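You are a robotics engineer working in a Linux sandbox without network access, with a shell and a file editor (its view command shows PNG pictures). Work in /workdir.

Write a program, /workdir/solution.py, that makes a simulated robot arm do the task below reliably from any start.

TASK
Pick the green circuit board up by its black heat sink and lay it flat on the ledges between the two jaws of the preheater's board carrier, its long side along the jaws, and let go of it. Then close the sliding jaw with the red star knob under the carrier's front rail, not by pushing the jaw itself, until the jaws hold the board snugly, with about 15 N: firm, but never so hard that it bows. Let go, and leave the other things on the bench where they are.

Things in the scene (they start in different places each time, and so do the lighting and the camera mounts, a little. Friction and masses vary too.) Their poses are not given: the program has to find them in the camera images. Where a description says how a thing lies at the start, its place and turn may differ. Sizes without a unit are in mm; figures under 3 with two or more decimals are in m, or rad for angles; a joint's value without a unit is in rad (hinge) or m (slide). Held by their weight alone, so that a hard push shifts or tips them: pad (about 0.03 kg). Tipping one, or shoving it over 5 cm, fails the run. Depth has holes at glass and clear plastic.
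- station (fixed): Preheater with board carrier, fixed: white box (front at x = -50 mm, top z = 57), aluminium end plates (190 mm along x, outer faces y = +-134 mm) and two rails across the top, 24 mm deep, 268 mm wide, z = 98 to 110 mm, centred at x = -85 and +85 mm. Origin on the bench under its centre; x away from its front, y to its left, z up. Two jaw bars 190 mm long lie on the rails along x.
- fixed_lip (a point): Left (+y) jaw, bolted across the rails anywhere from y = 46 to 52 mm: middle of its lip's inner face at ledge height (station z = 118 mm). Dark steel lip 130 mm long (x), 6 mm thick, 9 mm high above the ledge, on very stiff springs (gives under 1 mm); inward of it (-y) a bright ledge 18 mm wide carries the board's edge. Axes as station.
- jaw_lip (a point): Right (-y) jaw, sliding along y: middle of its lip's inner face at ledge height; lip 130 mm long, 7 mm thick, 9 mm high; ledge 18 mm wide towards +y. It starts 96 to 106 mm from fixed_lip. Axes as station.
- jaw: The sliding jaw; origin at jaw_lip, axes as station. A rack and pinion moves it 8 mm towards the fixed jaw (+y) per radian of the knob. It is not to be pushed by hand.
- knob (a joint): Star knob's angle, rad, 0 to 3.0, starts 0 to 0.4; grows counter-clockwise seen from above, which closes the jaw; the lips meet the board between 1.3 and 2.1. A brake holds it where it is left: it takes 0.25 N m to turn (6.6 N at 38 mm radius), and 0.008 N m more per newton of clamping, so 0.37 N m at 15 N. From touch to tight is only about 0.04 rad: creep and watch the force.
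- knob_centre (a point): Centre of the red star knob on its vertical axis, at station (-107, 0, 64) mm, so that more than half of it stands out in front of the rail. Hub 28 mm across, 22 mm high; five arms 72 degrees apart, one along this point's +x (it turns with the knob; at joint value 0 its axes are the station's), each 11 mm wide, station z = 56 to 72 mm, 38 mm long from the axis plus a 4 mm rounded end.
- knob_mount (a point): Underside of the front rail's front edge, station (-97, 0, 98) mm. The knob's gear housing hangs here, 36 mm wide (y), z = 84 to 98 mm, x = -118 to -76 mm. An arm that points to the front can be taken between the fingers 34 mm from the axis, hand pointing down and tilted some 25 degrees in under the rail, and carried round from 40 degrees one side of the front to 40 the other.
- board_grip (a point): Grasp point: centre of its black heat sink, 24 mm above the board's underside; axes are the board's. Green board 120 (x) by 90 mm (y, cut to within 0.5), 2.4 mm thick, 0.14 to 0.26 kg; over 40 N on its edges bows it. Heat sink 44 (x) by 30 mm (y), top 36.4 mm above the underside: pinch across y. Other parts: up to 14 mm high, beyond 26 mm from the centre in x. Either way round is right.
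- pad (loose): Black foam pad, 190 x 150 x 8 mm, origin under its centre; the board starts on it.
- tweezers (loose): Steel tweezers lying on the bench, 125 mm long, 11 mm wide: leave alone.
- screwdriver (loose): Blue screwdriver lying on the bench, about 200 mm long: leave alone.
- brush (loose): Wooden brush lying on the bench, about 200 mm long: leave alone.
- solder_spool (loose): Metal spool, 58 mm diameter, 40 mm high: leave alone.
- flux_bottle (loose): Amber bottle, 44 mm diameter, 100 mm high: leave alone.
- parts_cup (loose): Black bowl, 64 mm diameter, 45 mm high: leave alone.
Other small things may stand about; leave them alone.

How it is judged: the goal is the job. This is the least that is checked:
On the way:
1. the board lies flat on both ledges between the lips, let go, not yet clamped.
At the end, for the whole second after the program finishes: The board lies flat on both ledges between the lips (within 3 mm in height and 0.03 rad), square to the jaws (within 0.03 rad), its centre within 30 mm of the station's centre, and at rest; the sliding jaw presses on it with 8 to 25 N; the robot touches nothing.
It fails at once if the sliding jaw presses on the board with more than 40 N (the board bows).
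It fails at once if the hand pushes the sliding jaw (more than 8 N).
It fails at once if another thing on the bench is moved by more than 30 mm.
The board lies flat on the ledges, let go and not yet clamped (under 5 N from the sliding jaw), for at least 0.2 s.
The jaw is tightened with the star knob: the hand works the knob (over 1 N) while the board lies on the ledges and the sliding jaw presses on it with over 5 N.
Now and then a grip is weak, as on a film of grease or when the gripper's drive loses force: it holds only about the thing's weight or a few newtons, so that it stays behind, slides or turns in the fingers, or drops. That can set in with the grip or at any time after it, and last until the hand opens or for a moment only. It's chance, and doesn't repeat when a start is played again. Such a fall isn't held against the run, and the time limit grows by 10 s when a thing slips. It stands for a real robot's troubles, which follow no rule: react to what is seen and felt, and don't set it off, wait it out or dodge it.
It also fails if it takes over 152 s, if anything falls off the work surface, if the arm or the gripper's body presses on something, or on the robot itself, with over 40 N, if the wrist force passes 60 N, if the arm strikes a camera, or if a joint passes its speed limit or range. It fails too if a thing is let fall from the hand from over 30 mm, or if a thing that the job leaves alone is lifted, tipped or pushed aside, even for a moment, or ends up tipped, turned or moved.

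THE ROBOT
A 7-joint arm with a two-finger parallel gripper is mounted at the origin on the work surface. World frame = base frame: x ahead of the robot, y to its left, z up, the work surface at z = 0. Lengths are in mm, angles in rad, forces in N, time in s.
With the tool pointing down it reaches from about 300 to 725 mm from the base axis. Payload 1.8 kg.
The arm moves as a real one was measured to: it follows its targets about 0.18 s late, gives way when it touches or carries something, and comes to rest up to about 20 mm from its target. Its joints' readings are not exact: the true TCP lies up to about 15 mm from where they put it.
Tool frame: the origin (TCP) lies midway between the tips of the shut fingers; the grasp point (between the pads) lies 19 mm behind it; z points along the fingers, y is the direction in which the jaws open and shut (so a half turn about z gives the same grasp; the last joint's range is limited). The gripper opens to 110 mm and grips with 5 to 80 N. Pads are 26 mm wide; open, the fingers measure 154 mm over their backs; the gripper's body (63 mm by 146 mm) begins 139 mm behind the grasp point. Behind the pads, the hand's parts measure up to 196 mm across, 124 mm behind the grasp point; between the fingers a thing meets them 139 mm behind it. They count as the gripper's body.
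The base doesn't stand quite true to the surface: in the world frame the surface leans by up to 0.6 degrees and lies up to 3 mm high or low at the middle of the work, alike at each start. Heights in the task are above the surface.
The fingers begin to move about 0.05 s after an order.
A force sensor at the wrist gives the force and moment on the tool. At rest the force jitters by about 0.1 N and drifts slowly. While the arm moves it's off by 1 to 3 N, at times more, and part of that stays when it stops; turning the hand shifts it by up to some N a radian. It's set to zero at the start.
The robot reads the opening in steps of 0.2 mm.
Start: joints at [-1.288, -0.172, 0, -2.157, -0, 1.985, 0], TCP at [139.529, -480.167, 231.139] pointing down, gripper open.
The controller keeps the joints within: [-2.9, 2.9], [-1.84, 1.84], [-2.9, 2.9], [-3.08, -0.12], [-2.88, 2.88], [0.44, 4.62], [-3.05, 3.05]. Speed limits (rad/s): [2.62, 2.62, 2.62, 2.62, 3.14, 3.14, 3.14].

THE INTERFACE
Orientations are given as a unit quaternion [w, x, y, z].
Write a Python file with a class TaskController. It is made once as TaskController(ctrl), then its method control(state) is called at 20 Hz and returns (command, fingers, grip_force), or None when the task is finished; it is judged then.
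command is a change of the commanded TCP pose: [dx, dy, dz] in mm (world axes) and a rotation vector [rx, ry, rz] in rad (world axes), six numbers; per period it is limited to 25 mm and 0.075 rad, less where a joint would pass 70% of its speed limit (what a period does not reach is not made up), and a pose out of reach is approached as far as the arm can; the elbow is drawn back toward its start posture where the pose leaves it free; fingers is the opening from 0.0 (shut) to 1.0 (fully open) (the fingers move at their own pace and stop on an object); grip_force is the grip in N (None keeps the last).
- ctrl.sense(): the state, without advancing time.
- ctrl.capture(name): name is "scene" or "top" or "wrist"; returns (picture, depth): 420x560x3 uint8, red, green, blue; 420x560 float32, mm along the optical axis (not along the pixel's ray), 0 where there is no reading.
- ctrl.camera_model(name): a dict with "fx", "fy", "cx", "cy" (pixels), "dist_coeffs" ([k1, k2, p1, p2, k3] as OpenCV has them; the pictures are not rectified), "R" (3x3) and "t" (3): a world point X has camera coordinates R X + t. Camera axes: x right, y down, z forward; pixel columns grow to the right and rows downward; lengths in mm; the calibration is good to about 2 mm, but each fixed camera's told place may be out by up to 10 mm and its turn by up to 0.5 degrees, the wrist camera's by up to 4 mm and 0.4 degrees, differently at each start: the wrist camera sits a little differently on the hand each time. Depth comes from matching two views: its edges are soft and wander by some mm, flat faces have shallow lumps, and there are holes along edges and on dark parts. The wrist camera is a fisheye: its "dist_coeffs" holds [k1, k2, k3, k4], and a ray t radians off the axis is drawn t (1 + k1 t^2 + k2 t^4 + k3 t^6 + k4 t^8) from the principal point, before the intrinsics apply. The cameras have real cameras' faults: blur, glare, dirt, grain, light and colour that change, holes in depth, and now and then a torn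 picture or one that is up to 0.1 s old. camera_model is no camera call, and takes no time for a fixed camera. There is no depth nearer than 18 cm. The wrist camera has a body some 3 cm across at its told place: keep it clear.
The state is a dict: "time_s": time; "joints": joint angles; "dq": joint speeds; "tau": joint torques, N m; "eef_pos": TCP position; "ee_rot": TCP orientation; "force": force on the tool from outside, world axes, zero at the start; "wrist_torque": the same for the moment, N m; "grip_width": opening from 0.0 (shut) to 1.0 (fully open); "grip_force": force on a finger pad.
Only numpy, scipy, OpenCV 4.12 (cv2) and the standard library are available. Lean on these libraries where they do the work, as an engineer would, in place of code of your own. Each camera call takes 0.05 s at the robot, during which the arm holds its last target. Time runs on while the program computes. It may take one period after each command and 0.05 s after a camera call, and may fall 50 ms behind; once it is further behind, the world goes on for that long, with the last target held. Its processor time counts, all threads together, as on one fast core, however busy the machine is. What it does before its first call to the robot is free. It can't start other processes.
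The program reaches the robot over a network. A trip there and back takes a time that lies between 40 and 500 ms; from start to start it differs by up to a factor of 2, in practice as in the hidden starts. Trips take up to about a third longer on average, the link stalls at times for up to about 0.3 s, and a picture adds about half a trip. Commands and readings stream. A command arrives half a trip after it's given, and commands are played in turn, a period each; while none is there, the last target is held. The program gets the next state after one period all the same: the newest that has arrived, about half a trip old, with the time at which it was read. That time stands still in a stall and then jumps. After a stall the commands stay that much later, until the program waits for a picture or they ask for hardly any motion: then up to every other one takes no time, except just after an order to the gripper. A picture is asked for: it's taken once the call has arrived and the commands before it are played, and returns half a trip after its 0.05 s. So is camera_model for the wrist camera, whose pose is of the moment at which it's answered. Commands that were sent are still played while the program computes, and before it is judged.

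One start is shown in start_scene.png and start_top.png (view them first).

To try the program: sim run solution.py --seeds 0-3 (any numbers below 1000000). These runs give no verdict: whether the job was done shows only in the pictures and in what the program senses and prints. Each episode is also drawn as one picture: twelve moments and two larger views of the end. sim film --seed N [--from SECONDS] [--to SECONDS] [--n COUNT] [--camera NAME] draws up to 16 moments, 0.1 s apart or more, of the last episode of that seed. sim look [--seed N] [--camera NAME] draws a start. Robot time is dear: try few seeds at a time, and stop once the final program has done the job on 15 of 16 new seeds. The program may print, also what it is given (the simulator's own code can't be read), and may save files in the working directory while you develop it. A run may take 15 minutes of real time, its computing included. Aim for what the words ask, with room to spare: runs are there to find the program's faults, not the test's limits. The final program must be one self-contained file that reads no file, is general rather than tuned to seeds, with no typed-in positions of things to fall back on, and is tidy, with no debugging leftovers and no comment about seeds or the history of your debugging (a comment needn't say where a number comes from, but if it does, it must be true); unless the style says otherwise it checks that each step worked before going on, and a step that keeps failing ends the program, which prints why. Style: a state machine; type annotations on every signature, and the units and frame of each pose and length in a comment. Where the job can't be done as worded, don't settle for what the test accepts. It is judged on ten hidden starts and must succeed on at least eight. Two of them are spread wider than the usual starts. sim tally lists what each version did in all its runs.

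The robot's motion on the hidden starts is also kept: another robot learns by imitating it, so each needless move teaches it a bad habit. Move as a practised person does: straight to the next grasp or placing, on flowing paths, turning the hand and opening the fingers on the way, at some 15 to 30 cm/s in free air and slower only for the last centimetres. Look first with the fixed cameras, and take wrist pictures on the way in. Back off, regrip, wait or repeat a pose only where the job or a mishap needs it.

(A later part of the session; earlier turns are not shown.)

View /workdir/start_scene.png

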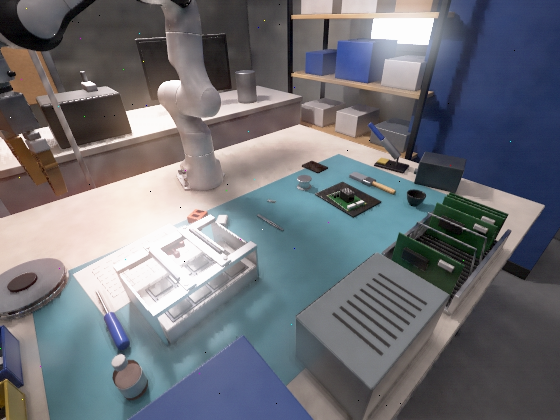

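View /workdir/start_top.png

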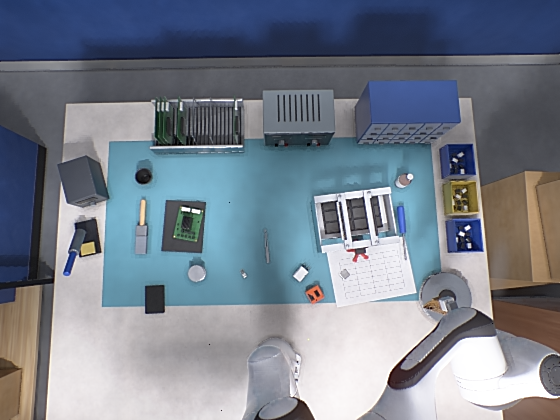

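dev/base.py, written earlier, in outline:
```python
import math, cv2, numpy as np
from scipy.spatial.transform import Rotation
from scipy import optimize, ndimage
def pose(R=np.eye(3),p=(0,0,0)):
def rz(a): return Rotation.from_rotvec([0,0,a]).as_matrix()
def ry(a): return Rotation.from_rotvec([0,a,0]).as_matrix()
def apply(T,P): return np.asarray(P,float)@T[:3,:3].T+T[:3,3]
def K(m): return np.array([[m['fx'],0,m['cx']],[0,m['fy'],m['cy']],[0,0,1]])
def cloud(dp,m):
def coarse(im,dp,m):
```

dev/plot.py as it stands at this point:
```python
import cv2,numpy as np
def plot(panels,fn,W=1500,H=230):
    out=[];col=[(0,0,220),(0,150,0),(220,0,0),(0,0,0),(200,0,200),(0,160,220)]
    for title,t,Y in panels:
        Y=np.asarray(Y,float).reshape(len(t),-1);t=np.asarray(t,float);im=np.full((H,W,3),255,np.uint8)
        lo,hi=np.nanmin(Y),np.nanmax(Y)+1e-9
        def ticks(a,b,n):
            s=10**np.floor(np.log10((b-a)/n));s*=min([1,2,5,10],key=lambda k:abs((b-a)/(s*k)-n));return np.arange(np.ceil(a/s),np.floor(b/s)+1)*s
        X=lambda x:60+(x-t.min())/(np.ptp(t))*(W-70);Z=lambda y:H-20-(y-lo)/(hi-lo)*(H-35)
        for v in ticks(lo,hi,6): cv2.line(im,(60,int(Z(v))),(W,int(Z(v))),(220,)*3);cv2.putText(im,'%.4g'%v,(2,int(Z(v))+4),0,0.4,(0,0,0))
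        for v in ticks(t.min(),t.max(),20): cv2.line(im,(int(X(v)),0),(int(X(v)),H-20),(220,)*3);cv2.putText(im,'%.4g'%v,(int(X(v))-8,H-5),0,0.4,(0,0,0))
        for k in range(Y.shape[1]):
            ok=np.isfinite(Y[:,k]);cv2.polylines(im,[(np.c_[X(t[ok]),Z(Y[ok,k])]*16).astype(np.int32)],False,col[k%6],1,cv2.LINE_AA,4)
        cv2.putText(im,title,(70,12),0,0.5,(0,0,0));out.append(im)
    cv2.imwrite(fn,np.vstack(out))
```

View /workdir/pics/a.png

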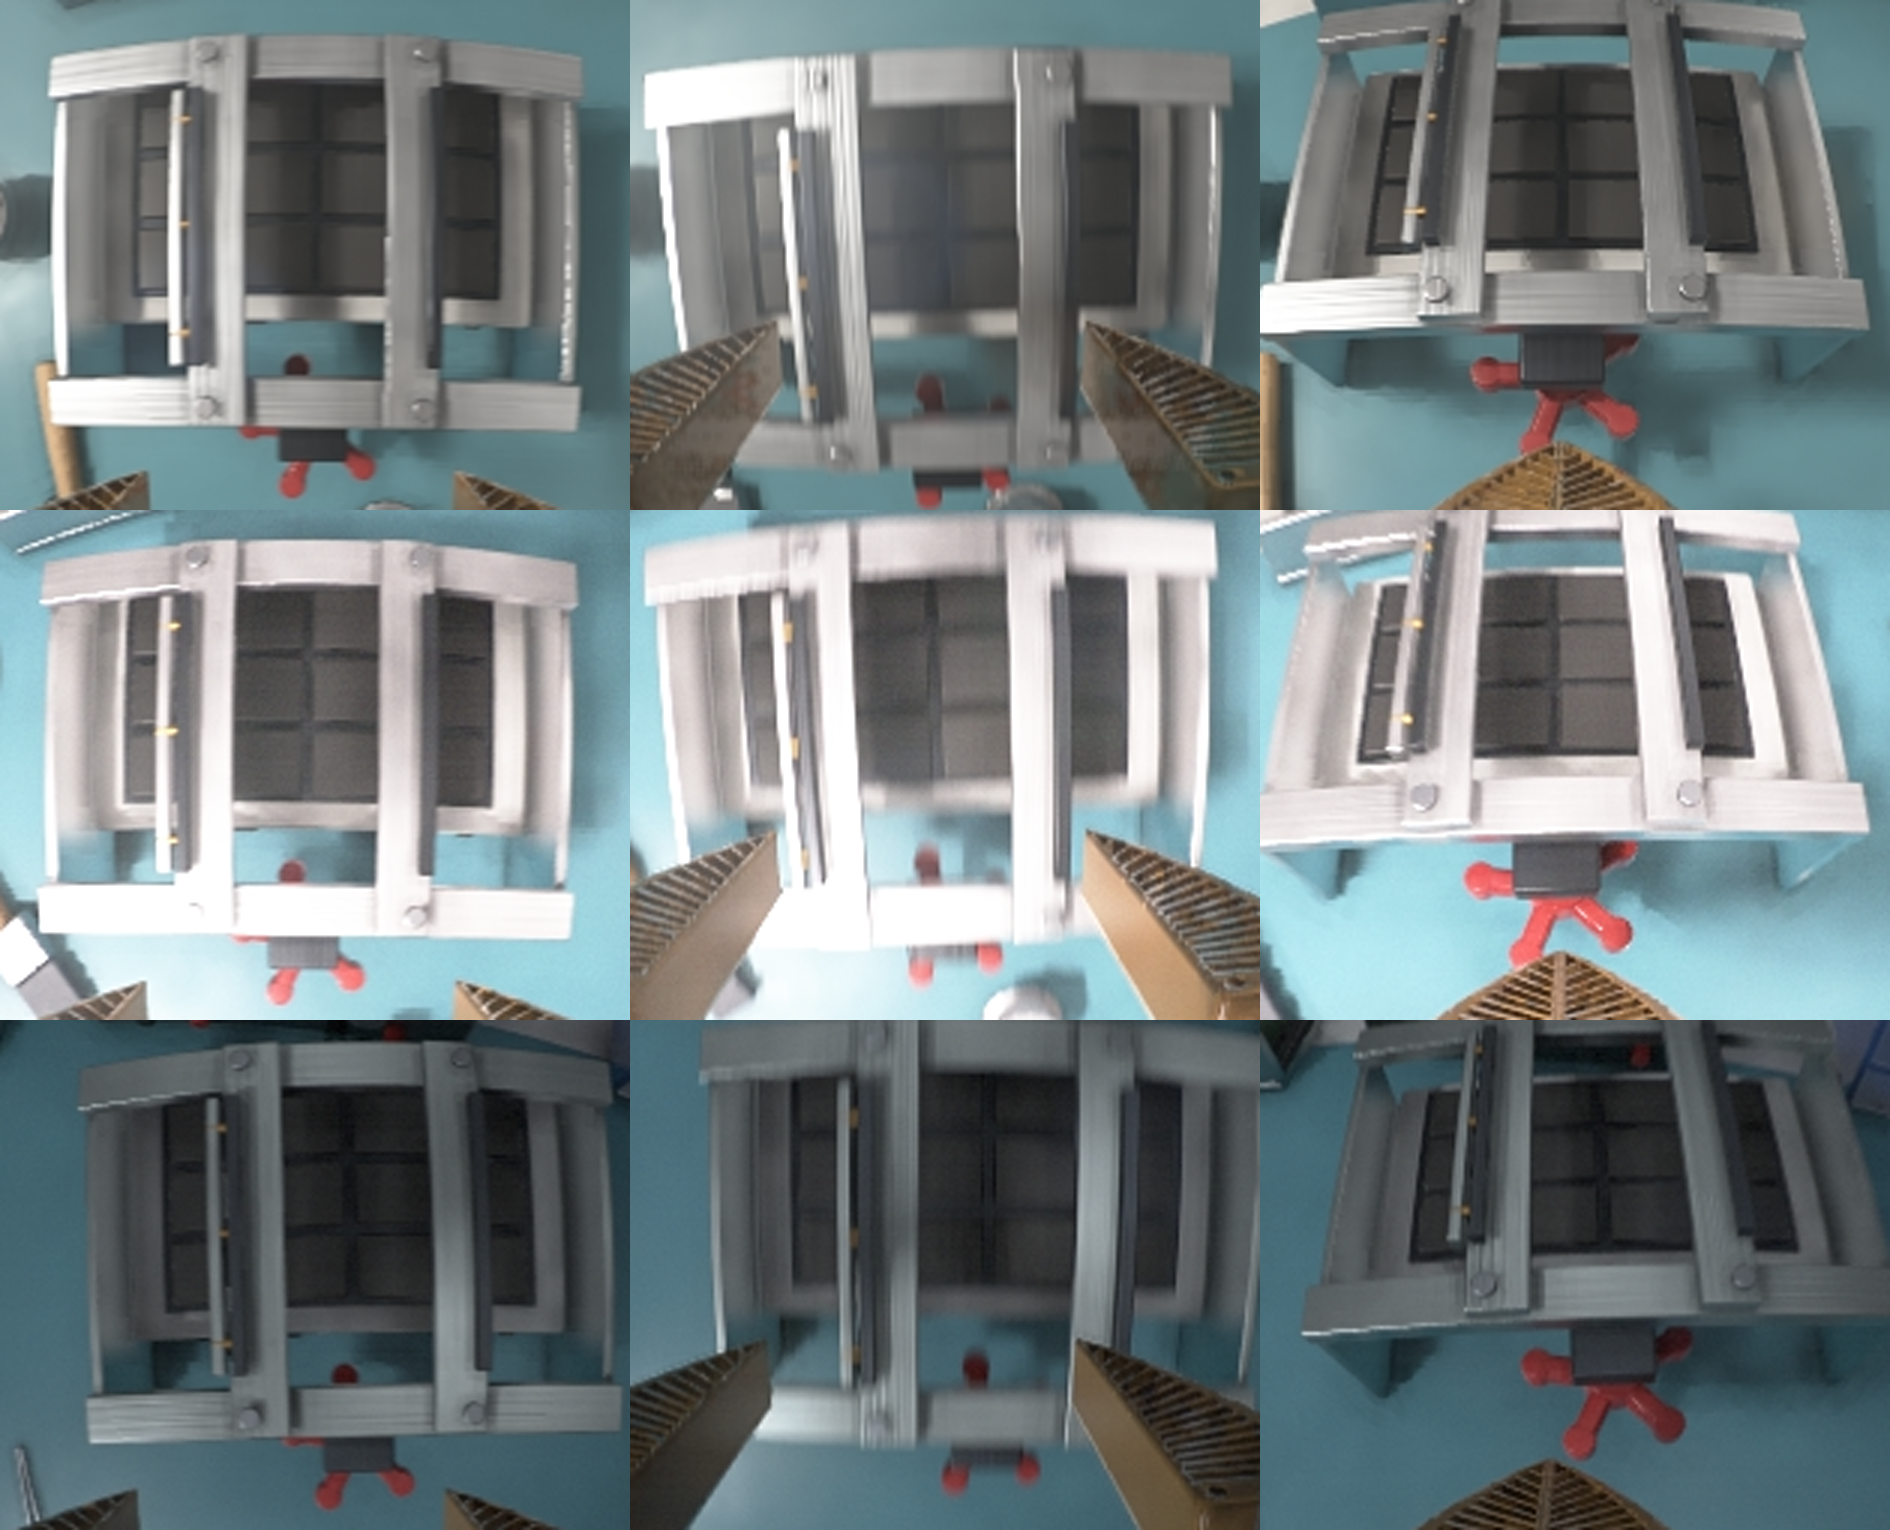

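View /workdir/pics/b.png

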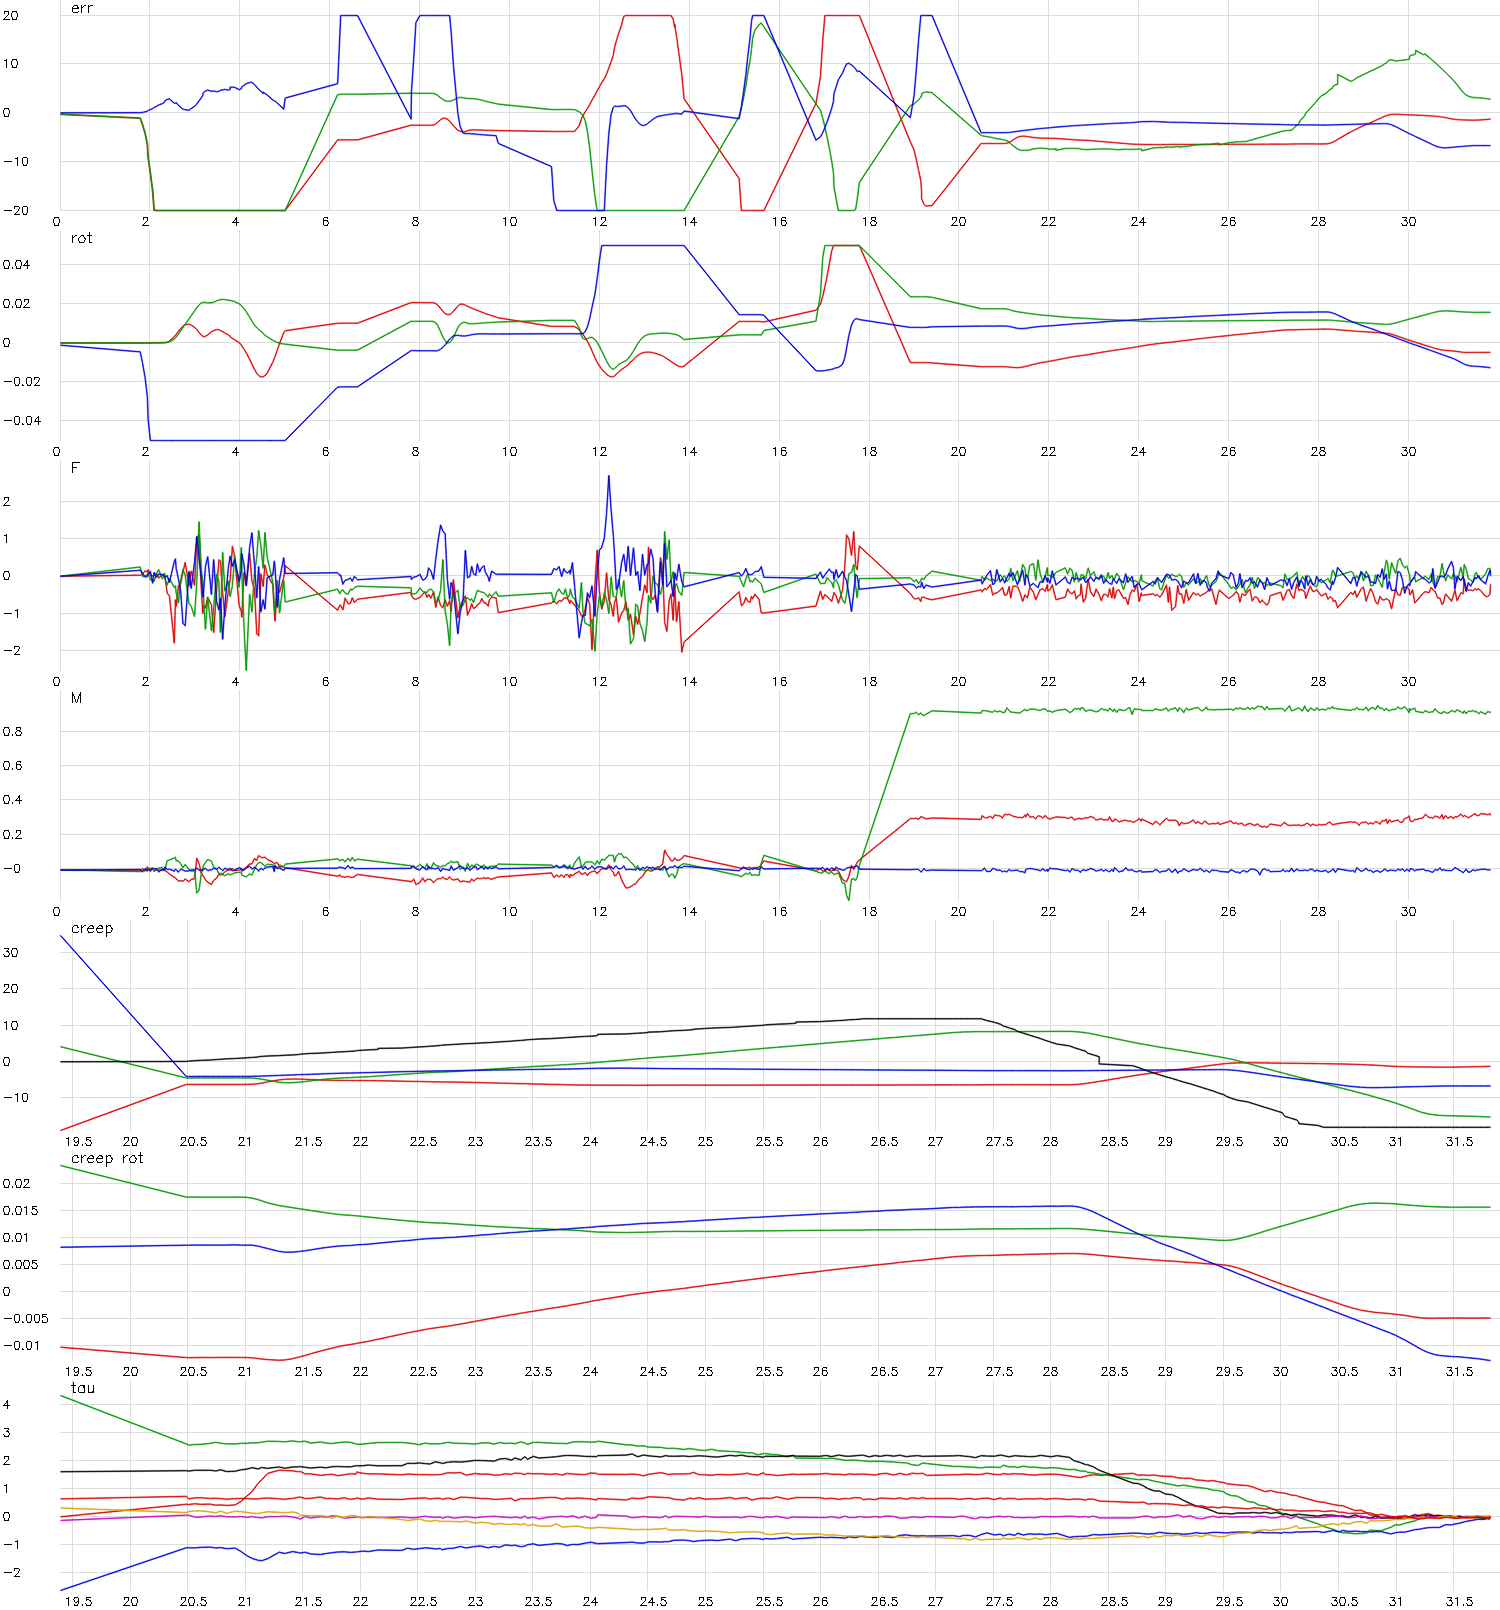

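```bash
cd /workdir; cat > dev/kin.py <<'E'
import numpy as np
from scipy.spatial.transform import Rotation
DH=[(0,333,0),(0,0,-np.pi/2),(0,316,np.pi/2),(82.5,0,np.pi/2),(-82.5,384,-np.pi/2),(0,0,np.pi/2),(88,0,np.pi/2)]
TOOL=np.eye(4)
def fk(q,tool=None):
    T=np.eye(4);ax=[];o=[]
    for (a,d,al),t in zip(DH,q):
        c,s,ca,sa=np.cos(t),np.sin(t),np.cos(al),np.sin(al)
        T=T@np.array([[c,-s,0,a],[s*ca,c*ca,-sa,-sa*d],[s*sa,c*sa,ca,ca*d],[0,0,0,1]]);ax.append(T[:3,2]);o.append(T[:3,3])
    T=T@(TOOL if tool is None else tool);ax=np.array(ax);o=np.array(o)
    return T,np.vstack([np.cross(ax,T[:3,3]-o).T,ax.T])
def err(A,B): return np.r_[A[:3,3]-B[:3,3],Rotation.from_matrix(A[:3,:3]@B[:3,:3].T).as_rotvec()]
E
cat > dev/id.py <<'E'
import pickle,glob,sys;sys.path.insert(0,'dev')
from kin import *;from base import *;from plot import plot
np.set_printoptions(precision=4,suppress=True,linewidth=150)
T_of=lambda st:pose(Rotation.from_quat(st['ee_rot'],scalar_first=True).as_matrix(),st['eef_pos'])
for k,f in enumerate(sorted(glob.glob('data/ex1_*.pkl'))):
    log,pics,top=pickle.load(open(f,'rb'))
    tool=np.linalg.inv(fk(log[0][0]['joints'])[0])@T_of(log[0][0]);print(tool)
    print(np.abs([err(fk(l[0]['joints'],tool)[0],T_of(l[0])) for l in log]).max(0))
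    for p in pics:
        m=p[2];X=np.linalg.inv(T_of(p[4]))@np.linalg.inv(pose(m['R'],m['t']));print(p[0],X[:3,3],Rotation.from_matrix(X[:3,:3]).as_rotvec())
    q0=np.array([-1.288,-0.172,0,-2.157,0,1.985,0]);q=q0.copy();Q=[]
    for st,T,tag in log:
        for it in range(3):
            A,J=fk(q,tool);Ji=np.linalg.pinv(J);q=q+Ji@err(T,A)+(np.eye(7)-Ji@J)@(q0-q)*0.05
        Q.append(q)
    Q=np.array(Q);qm=np.array([l[0]['joints'] for l in log]);n=np.arange(len(Q))*.05
    if k==1: plot([('j%d'%(j+1),n,np.c_[Q[:,j],qm[:,j]]) for j in (0,2,4)]+[('e%d'%(j+1),n,np.clip(qm[:,j]-np.roll(Q[:,j],14),-.04,.04)) for j in range(7)],'pics/b.png',H=170)
E
python3 dev/id.py
```

View /workdir/pics/b.png

```text
[[  1.    0.    0.   -0. ]
 [ -0.    1.   -0.   -0. ]
 [ -0.    0.    1.  348.3]
 [  0.    0.    0.    1. ]]
[0. 0. 0. 0. 0. 0.]
start [  69.24      4.3025 -220.6746] [-0.1656 -0.1631  1.5649]
b200 [  69.2384    4.3094 -220.6799] [-0.1656 -0.1631  1.5649]
b110 [  69.2365    4.3232 -220.6736] [-0.1656 -0.1631  1.565 ]
b60 [  69.2391    4.3181 -220.6872] [-0.1656 -0.1631  1.5649]
s-100 [  69.2361    4.3125 -220.6647] [-0.1657 -0.1631  1.5649]
s0 [  69.2397    4.3072 -220.6715] [-0.1657 -0.1631  1.5649]
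k150 [  69.2397    4.3108 -220.665 ] [-0.1657 -0.1631  1.5649]
k110 [  69.2334    4.3116 -220.6641] [-0.1657 -0.1631  1.5649]
[[  1.    0.   -0.   -0. ]
 [ -0.    1.   -0.   -0. ]
 [  0.    0.    1.  348.3]
 [  0.    0.    0.    1. ]]
[0. 0. 0. 0. 0. 0.]
start [  69.2464    4.3243 -220.6685] [-0.1656 -0.1631  1.5649]
b200 [  69.2463    4.3148 -220.6677] [-0.1656 -0.1631  1.5649]
b110 [  69.2413    4.3219 -220.663 ] [-0.1656 -0.1631  1.5649]
b60 [  69.2443    4.3112 -220.6667] [-0.1657 -0.1631  1.5649]
s-100 [  69.2388    4.3117 -220.6731] [-0.1656 -0.1631  1.5649]
s0 [  69.2477    4.3184 -220.6729] [-0.1656 -0.1631  1.5649]
k150 [  69.2396    4.3169 -220.662 ] [-0.1657 -0.1631  1.5649]
k110 [  69.2347    4.3114 -220.6712] [-0.1656 -0.1631  1.5649]
[[  1.    0.    0.    0. ]
 [ -0.    1.   -0.   -0. ]
 [ -0.    0.    1.  348.3]
 [  0.    0.    0.    1. ]]
[0. 0. 0. 0. 0. 0.]
start [  69.2421    4.3127 -220.671 ] [-0.1657 -0.1631  1.5649]
b200 [  69.252     4.3195 -220.6853] [-0.1656 -0.1631  1.5649]
b110 [  69.239     4.303  -220.6725] [-0.1656 -0.1631  1.5649]
b60 [  69.2413    4.3072 -220.6739] [-0.1656 -0.1631  1.5649]
s-100 [  69.2413    4.312  -220.6843] [-0.1656 -0.1631  1.5649]
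s0 [  69.2486    4.2917 -220.6736] [-0.1656 -0.1631  1.5649]
k150 [  69.2468    4.3082 -220.6714] [-0.1656 -0.1631  1.5649]
k110 [  69.2421    4.3064 -220.6674] [-0.1656 -0.1631  1.5649]
```

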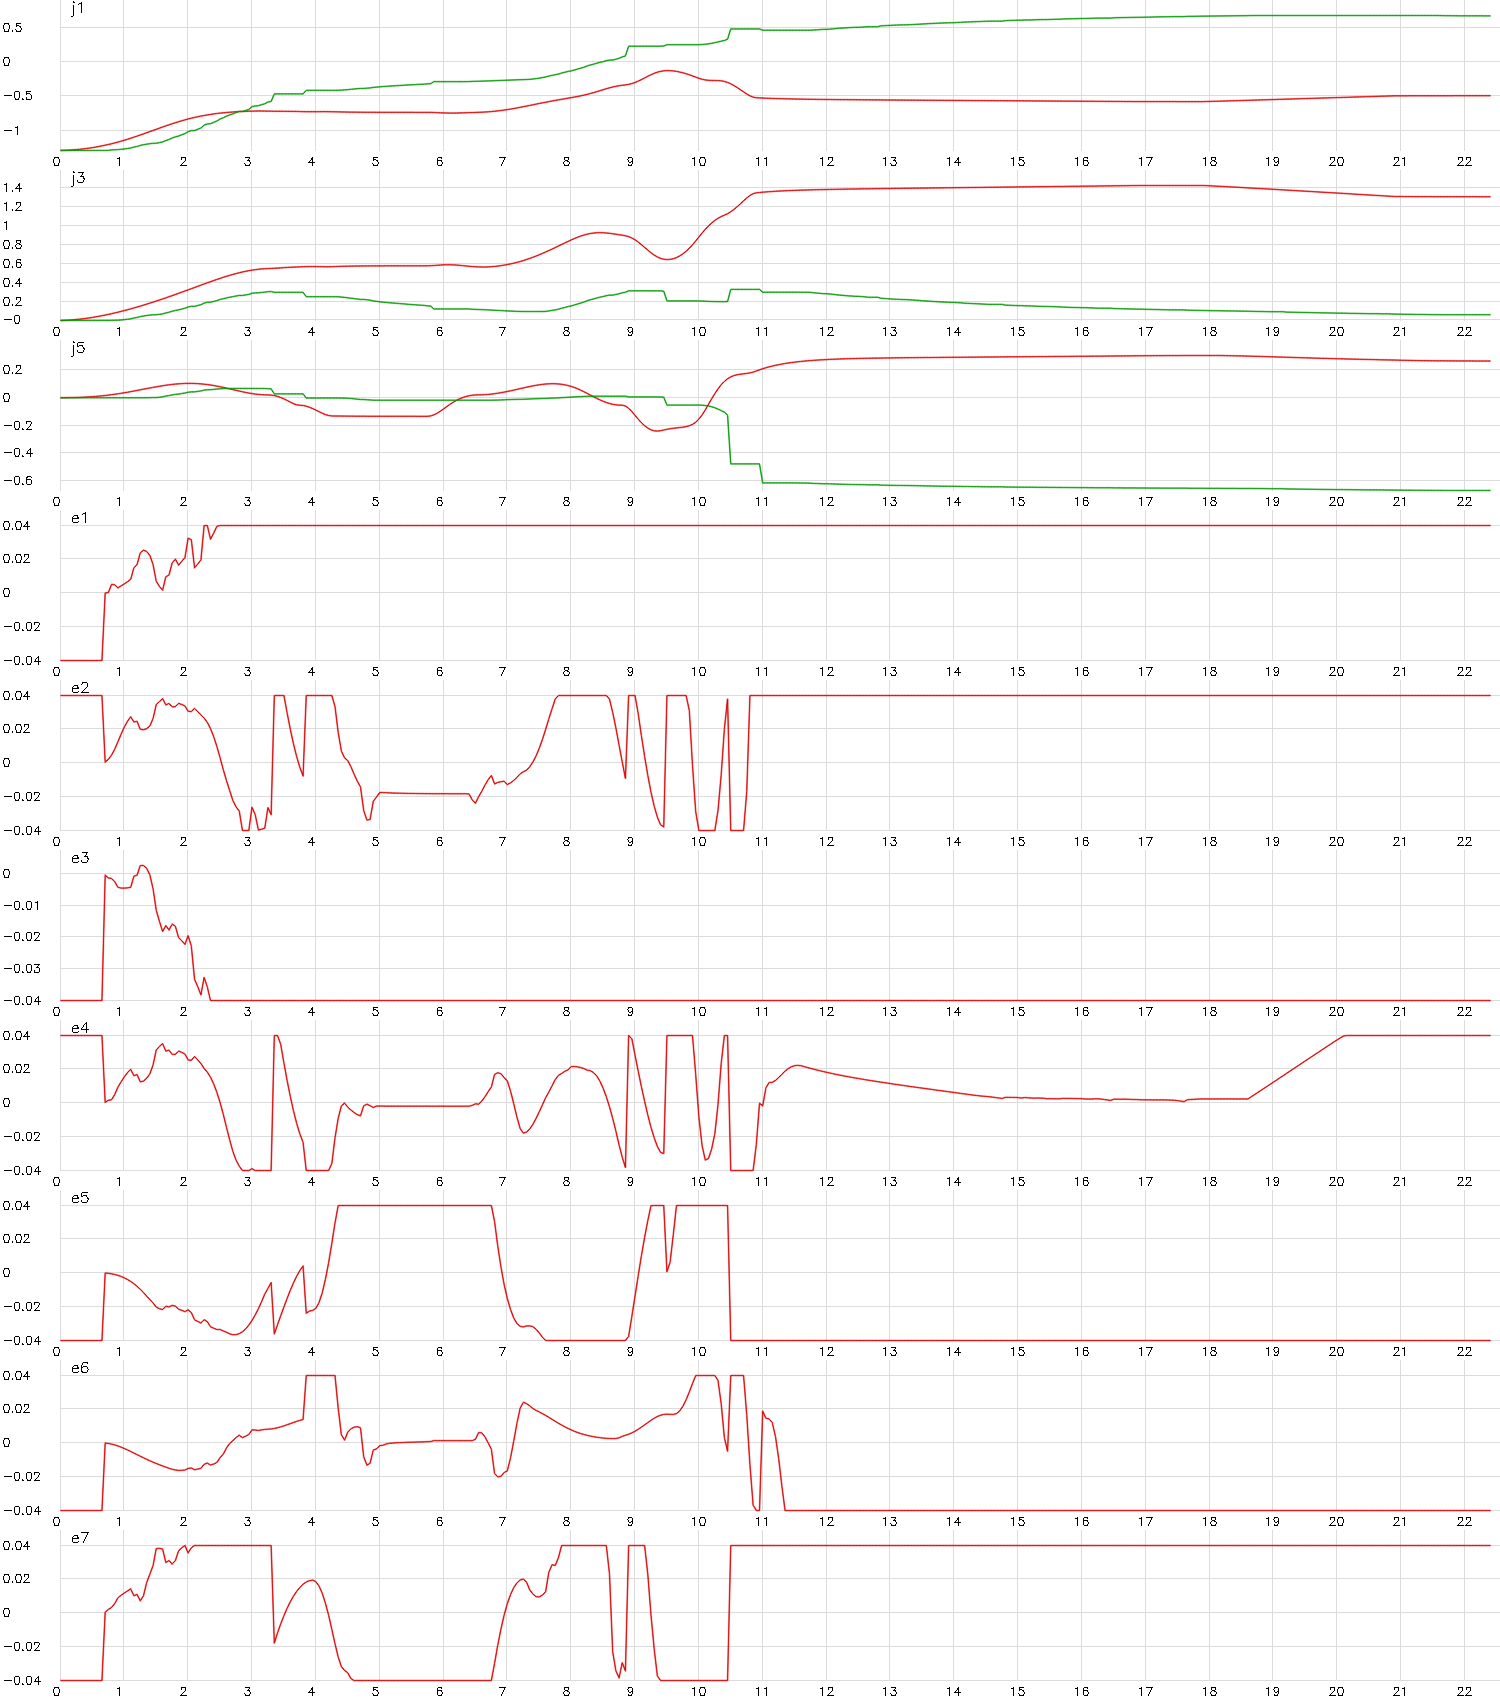

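```bash
cd /workdir; sed -i 's/^TOOL=np.eye(4)/TOOL=np.eye(4);TOOL[2,3]=348.3/' dev/kin.py; cat > dev/id.py <<'E'
import pickle,glob,sys;sys.path.insert(0,'dev')
from kin import *;from base import *;from plot import plot
np.set_printoptions(precision=4,suppress=True,linewidth=150)
q0=np.array([-1.288,-0.172,0,-2.157,0,1.985,0])
def sim(log,k,w):
    q=q0.copy();Q=[]
    for st,T,tag in log:
        A,J=fk(q);Ji=np.linalg.pinv(J);q=q+Ji@err(T,A)+(np.eye(7)-Ji@J)@((q0-q)*w)*k
        A,J=fk(q);q=q+np.linalg.pinv(J)@err(T,A)
        Q.append(q)
    return np.array(Q)
for k,f in enumerate(sorted(glob.glob('data/ex1_*.pkl'))):
    log,pics,top=pickle.load(open(f,'rb'))
    t=np.array([l[0]['time_s'] for l in log]);qm=np.array([l[0]['joints'] for l in log])
    idx=[np.searchsorted(t,p[3]['time_s'])-1 for p in pics[1:]]+[len(t)-1]
    qq=np.array([p[4]['joints'] for p in pics[1:]]+[qm[-1]])
    for w in (np.eye(7)[2],):
      r=optimize.minimize_scalar(lambda kk:np.sum((sim(log,kk,w)[idx]-qq)[:,2]**2),bounds=(0.005,0.2),method='bounded',options=dict(xatol=1e-4));print(r.x,r.fun)
      Q=sim(log,r.x,w);print(qq-Q[idx]);print(np.sign(Q[idx]-Q[np.array(idx)-3]));print(qq[:,2])
E
python3 dev/id.py
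```

```text
0.034399809058185626 0.004230512012971858
[[-0.0035 -0.0208  0.0013 -0.0303  0.0178  0.0203  0.0126]
 [-0.0018  0.0105  0.0003  0.0035  0.0186 -0.0053 -0.0052]
 [ 0.0047  0.012  -0.0061 -0.0004 -0.0011  0.0005  0.0021]
 [-0.0017 -0.0252 -0.0027 -0.0384  0.022   0.0199 -0.0277]
 [ 0.0024 -0.0052 -0.0069 -0.0222  0.0179  0.0247  0.0065]
 [ 0.0073  0.0171 -0.0053  0.0134  0.0219 -0.0161 -0.0296]
 [-0.0077 -0.0058  0.0103 -0.0093  0.0246 -0.0081 -0.031 ]
 [-0.0562  0.0263  0.0633  0.0171  0.0285 -0.0054 -0.007 ]]
[[ 1.  1. -1. -1. -1.  1. -1.]
 [ 1.  1. -1. -1. -1.  1.  1.]
 [ 1. -1. -1.  1.  1. -1. -1.]
 [ 1.  1. -1.  1. -1. -1.  1.]
 [ 1.  1. -1.  1. -1.  1. -1.]
 [ 1. -1. -1. -1. -1.  1.  1.]
 [ 1.  1. -1.  1. -1.  1.  1.]
 [-1. -1.  1. -1.  1.  1. -1.]]
[0.289  0.2387 0.1133 0.3415 0.2284 0.3436 0.3111 0.0593]
0.03458406660503673 0.004748537442644089
[[ 0.0057 -0.0202 -0.0081 -0.0256  0.0183  0.0082  0.0117]
 [ 0.0048  0.0107 -0.0074  0.0027  0.0212 -0.0063 -0.0121]
 [ 0.0037  0.011  -0.0067 -0.0013  0.0087 -0.0004 -0.0139]
 [-0.0038 -0.0244 -0.0003 -0.0368  0.0214  0.0157 -0.0281]
 [ 0.001  -0.0007 -0.0043 -0.0175  0.017   0.022   0.0045]
 [ 0.0075  0.0119 -0.0011  0.0106  0.0236 -0.0176 -0.0264]
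 [-0.0117 -0.0054  0.0138 -0.0105  0.0252 -0.0065 -0.0316]
 [-0.0587  0.0263  0.0661  0.0169  0.0288 -0.0049 -0.0048]]
[[ 1.  1. -1. -1. -1.  1. -1.]
 [ 1.  1. -1. -1. -1.  1.  1.]
 [ 1. -1. -1.  1.  1. -1. -1.]
 [ 1.  1. -1.  1. -1. -1.  1.]
 [ 1.  1. -1.  1. -1.  1. -1.]
 [ 1. -1. -1. -1. -1.  1.  1.]
 [ 1.  1. -1.  1. -1.  1.  1.]
 [-1. -1.  1. -1.  1.  1. -1.]]
[0.2966 0.2502 0.1213 0.3123 0.2064 0.3276 0.2978 0.0611]
0.04056456636360334 0.03963906372131737
[[ 0.0056 -0.0237 -0.0156 -0.0374  0.0205  0.0296 -0.0222]
 [ 0.0069  0.0095 -0.0113  0.0052  0.0229 -0.0053 -0.0258]
 [ 0.0108  0.0142 -0.0119  0.0014 -0.013   0.0016  0.0131]
 [ 0.0343 -0.0195 -0.0342 -0.0239 -0.02   -0.0032  0.0239]
 [ 0.0342  0.001  -0.0366 -0.0172 -0.0064  0.0244 -0.0181]
 [ 0.0204  0.0064 -0.0329  0.0083 -0.0451 -0.016   0.0407]
 [ 0.0417 -0.013  -0.05   -0.0174 -0.0535 -0.0015  0.0498]
 [ 0.1811 -0.0259 -0.1818 -0.0352 -0.0871  0.043   0.0769]]
[[ 1.  1. -1. -1.  1.  1. -1.]
 [ 1.  1. -1. -1.  1.  1. -1.]
 [ 1. -1. -1.  1.  1. -1. -1.]
 [-1.  1.  1.  1.  1.  1. -1.]
 [-1.  1.  1.  1.  1.  1.  1.]
 [-1. -1. -1. -1.  1.  1. -1.]
 [-1.  1.  1.  1.  1.  1. -1.]
 [-1.  1.  1.  1.  1. -1. -1.]]
[ 0.3809  0.2985  0.1299 -0.2242 -0.1566 -0.281  -0.3013 -0.2003]
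```

```bash
cd /workdir; cat > dev/show3.py <<'E'
import pickle,glob,cv2,numpy as np
L=[]
z=lambda im:cv2.resize(im[200:320,130:430,::-1],None,fx=3,fy=3,interpolation=cv2.INTER_CUBIC)
for f in sorted(glob.glob('data/cap_*.pkl'))[:6]:
    d=pickle.load(open(f,'rb'));L.append(z(d['wrist'][0][0]))
for f in sorted(glob.glob('data/ex1_*.pkl'))[:2]:
    log,pics,top=pickle.load(open(f,'rb'));L.append(z(pics[6][1][0]))
cv2.imwrite('pics/a.png',np.vstack([np.hstack(L[i:i+2]) for i in range(0,8,2)]))
L=[]
for f in sorted(glob.glob('data/ex1_*.pkl')):
    log,pics,top=pickle.load(open(f,'rb'));L.append(cv2.resize(pics[3][1][0][150:280,230:340,::-1],None,fx=5,fy=5,interpolation=cv2.INTER_CUBIC))
cv2.imwrite('pics/b.png',np.hstack(L))
E
python3 dev/show3.py
```

View /workdir/pics/a.png

View /workdir/pics/b.png

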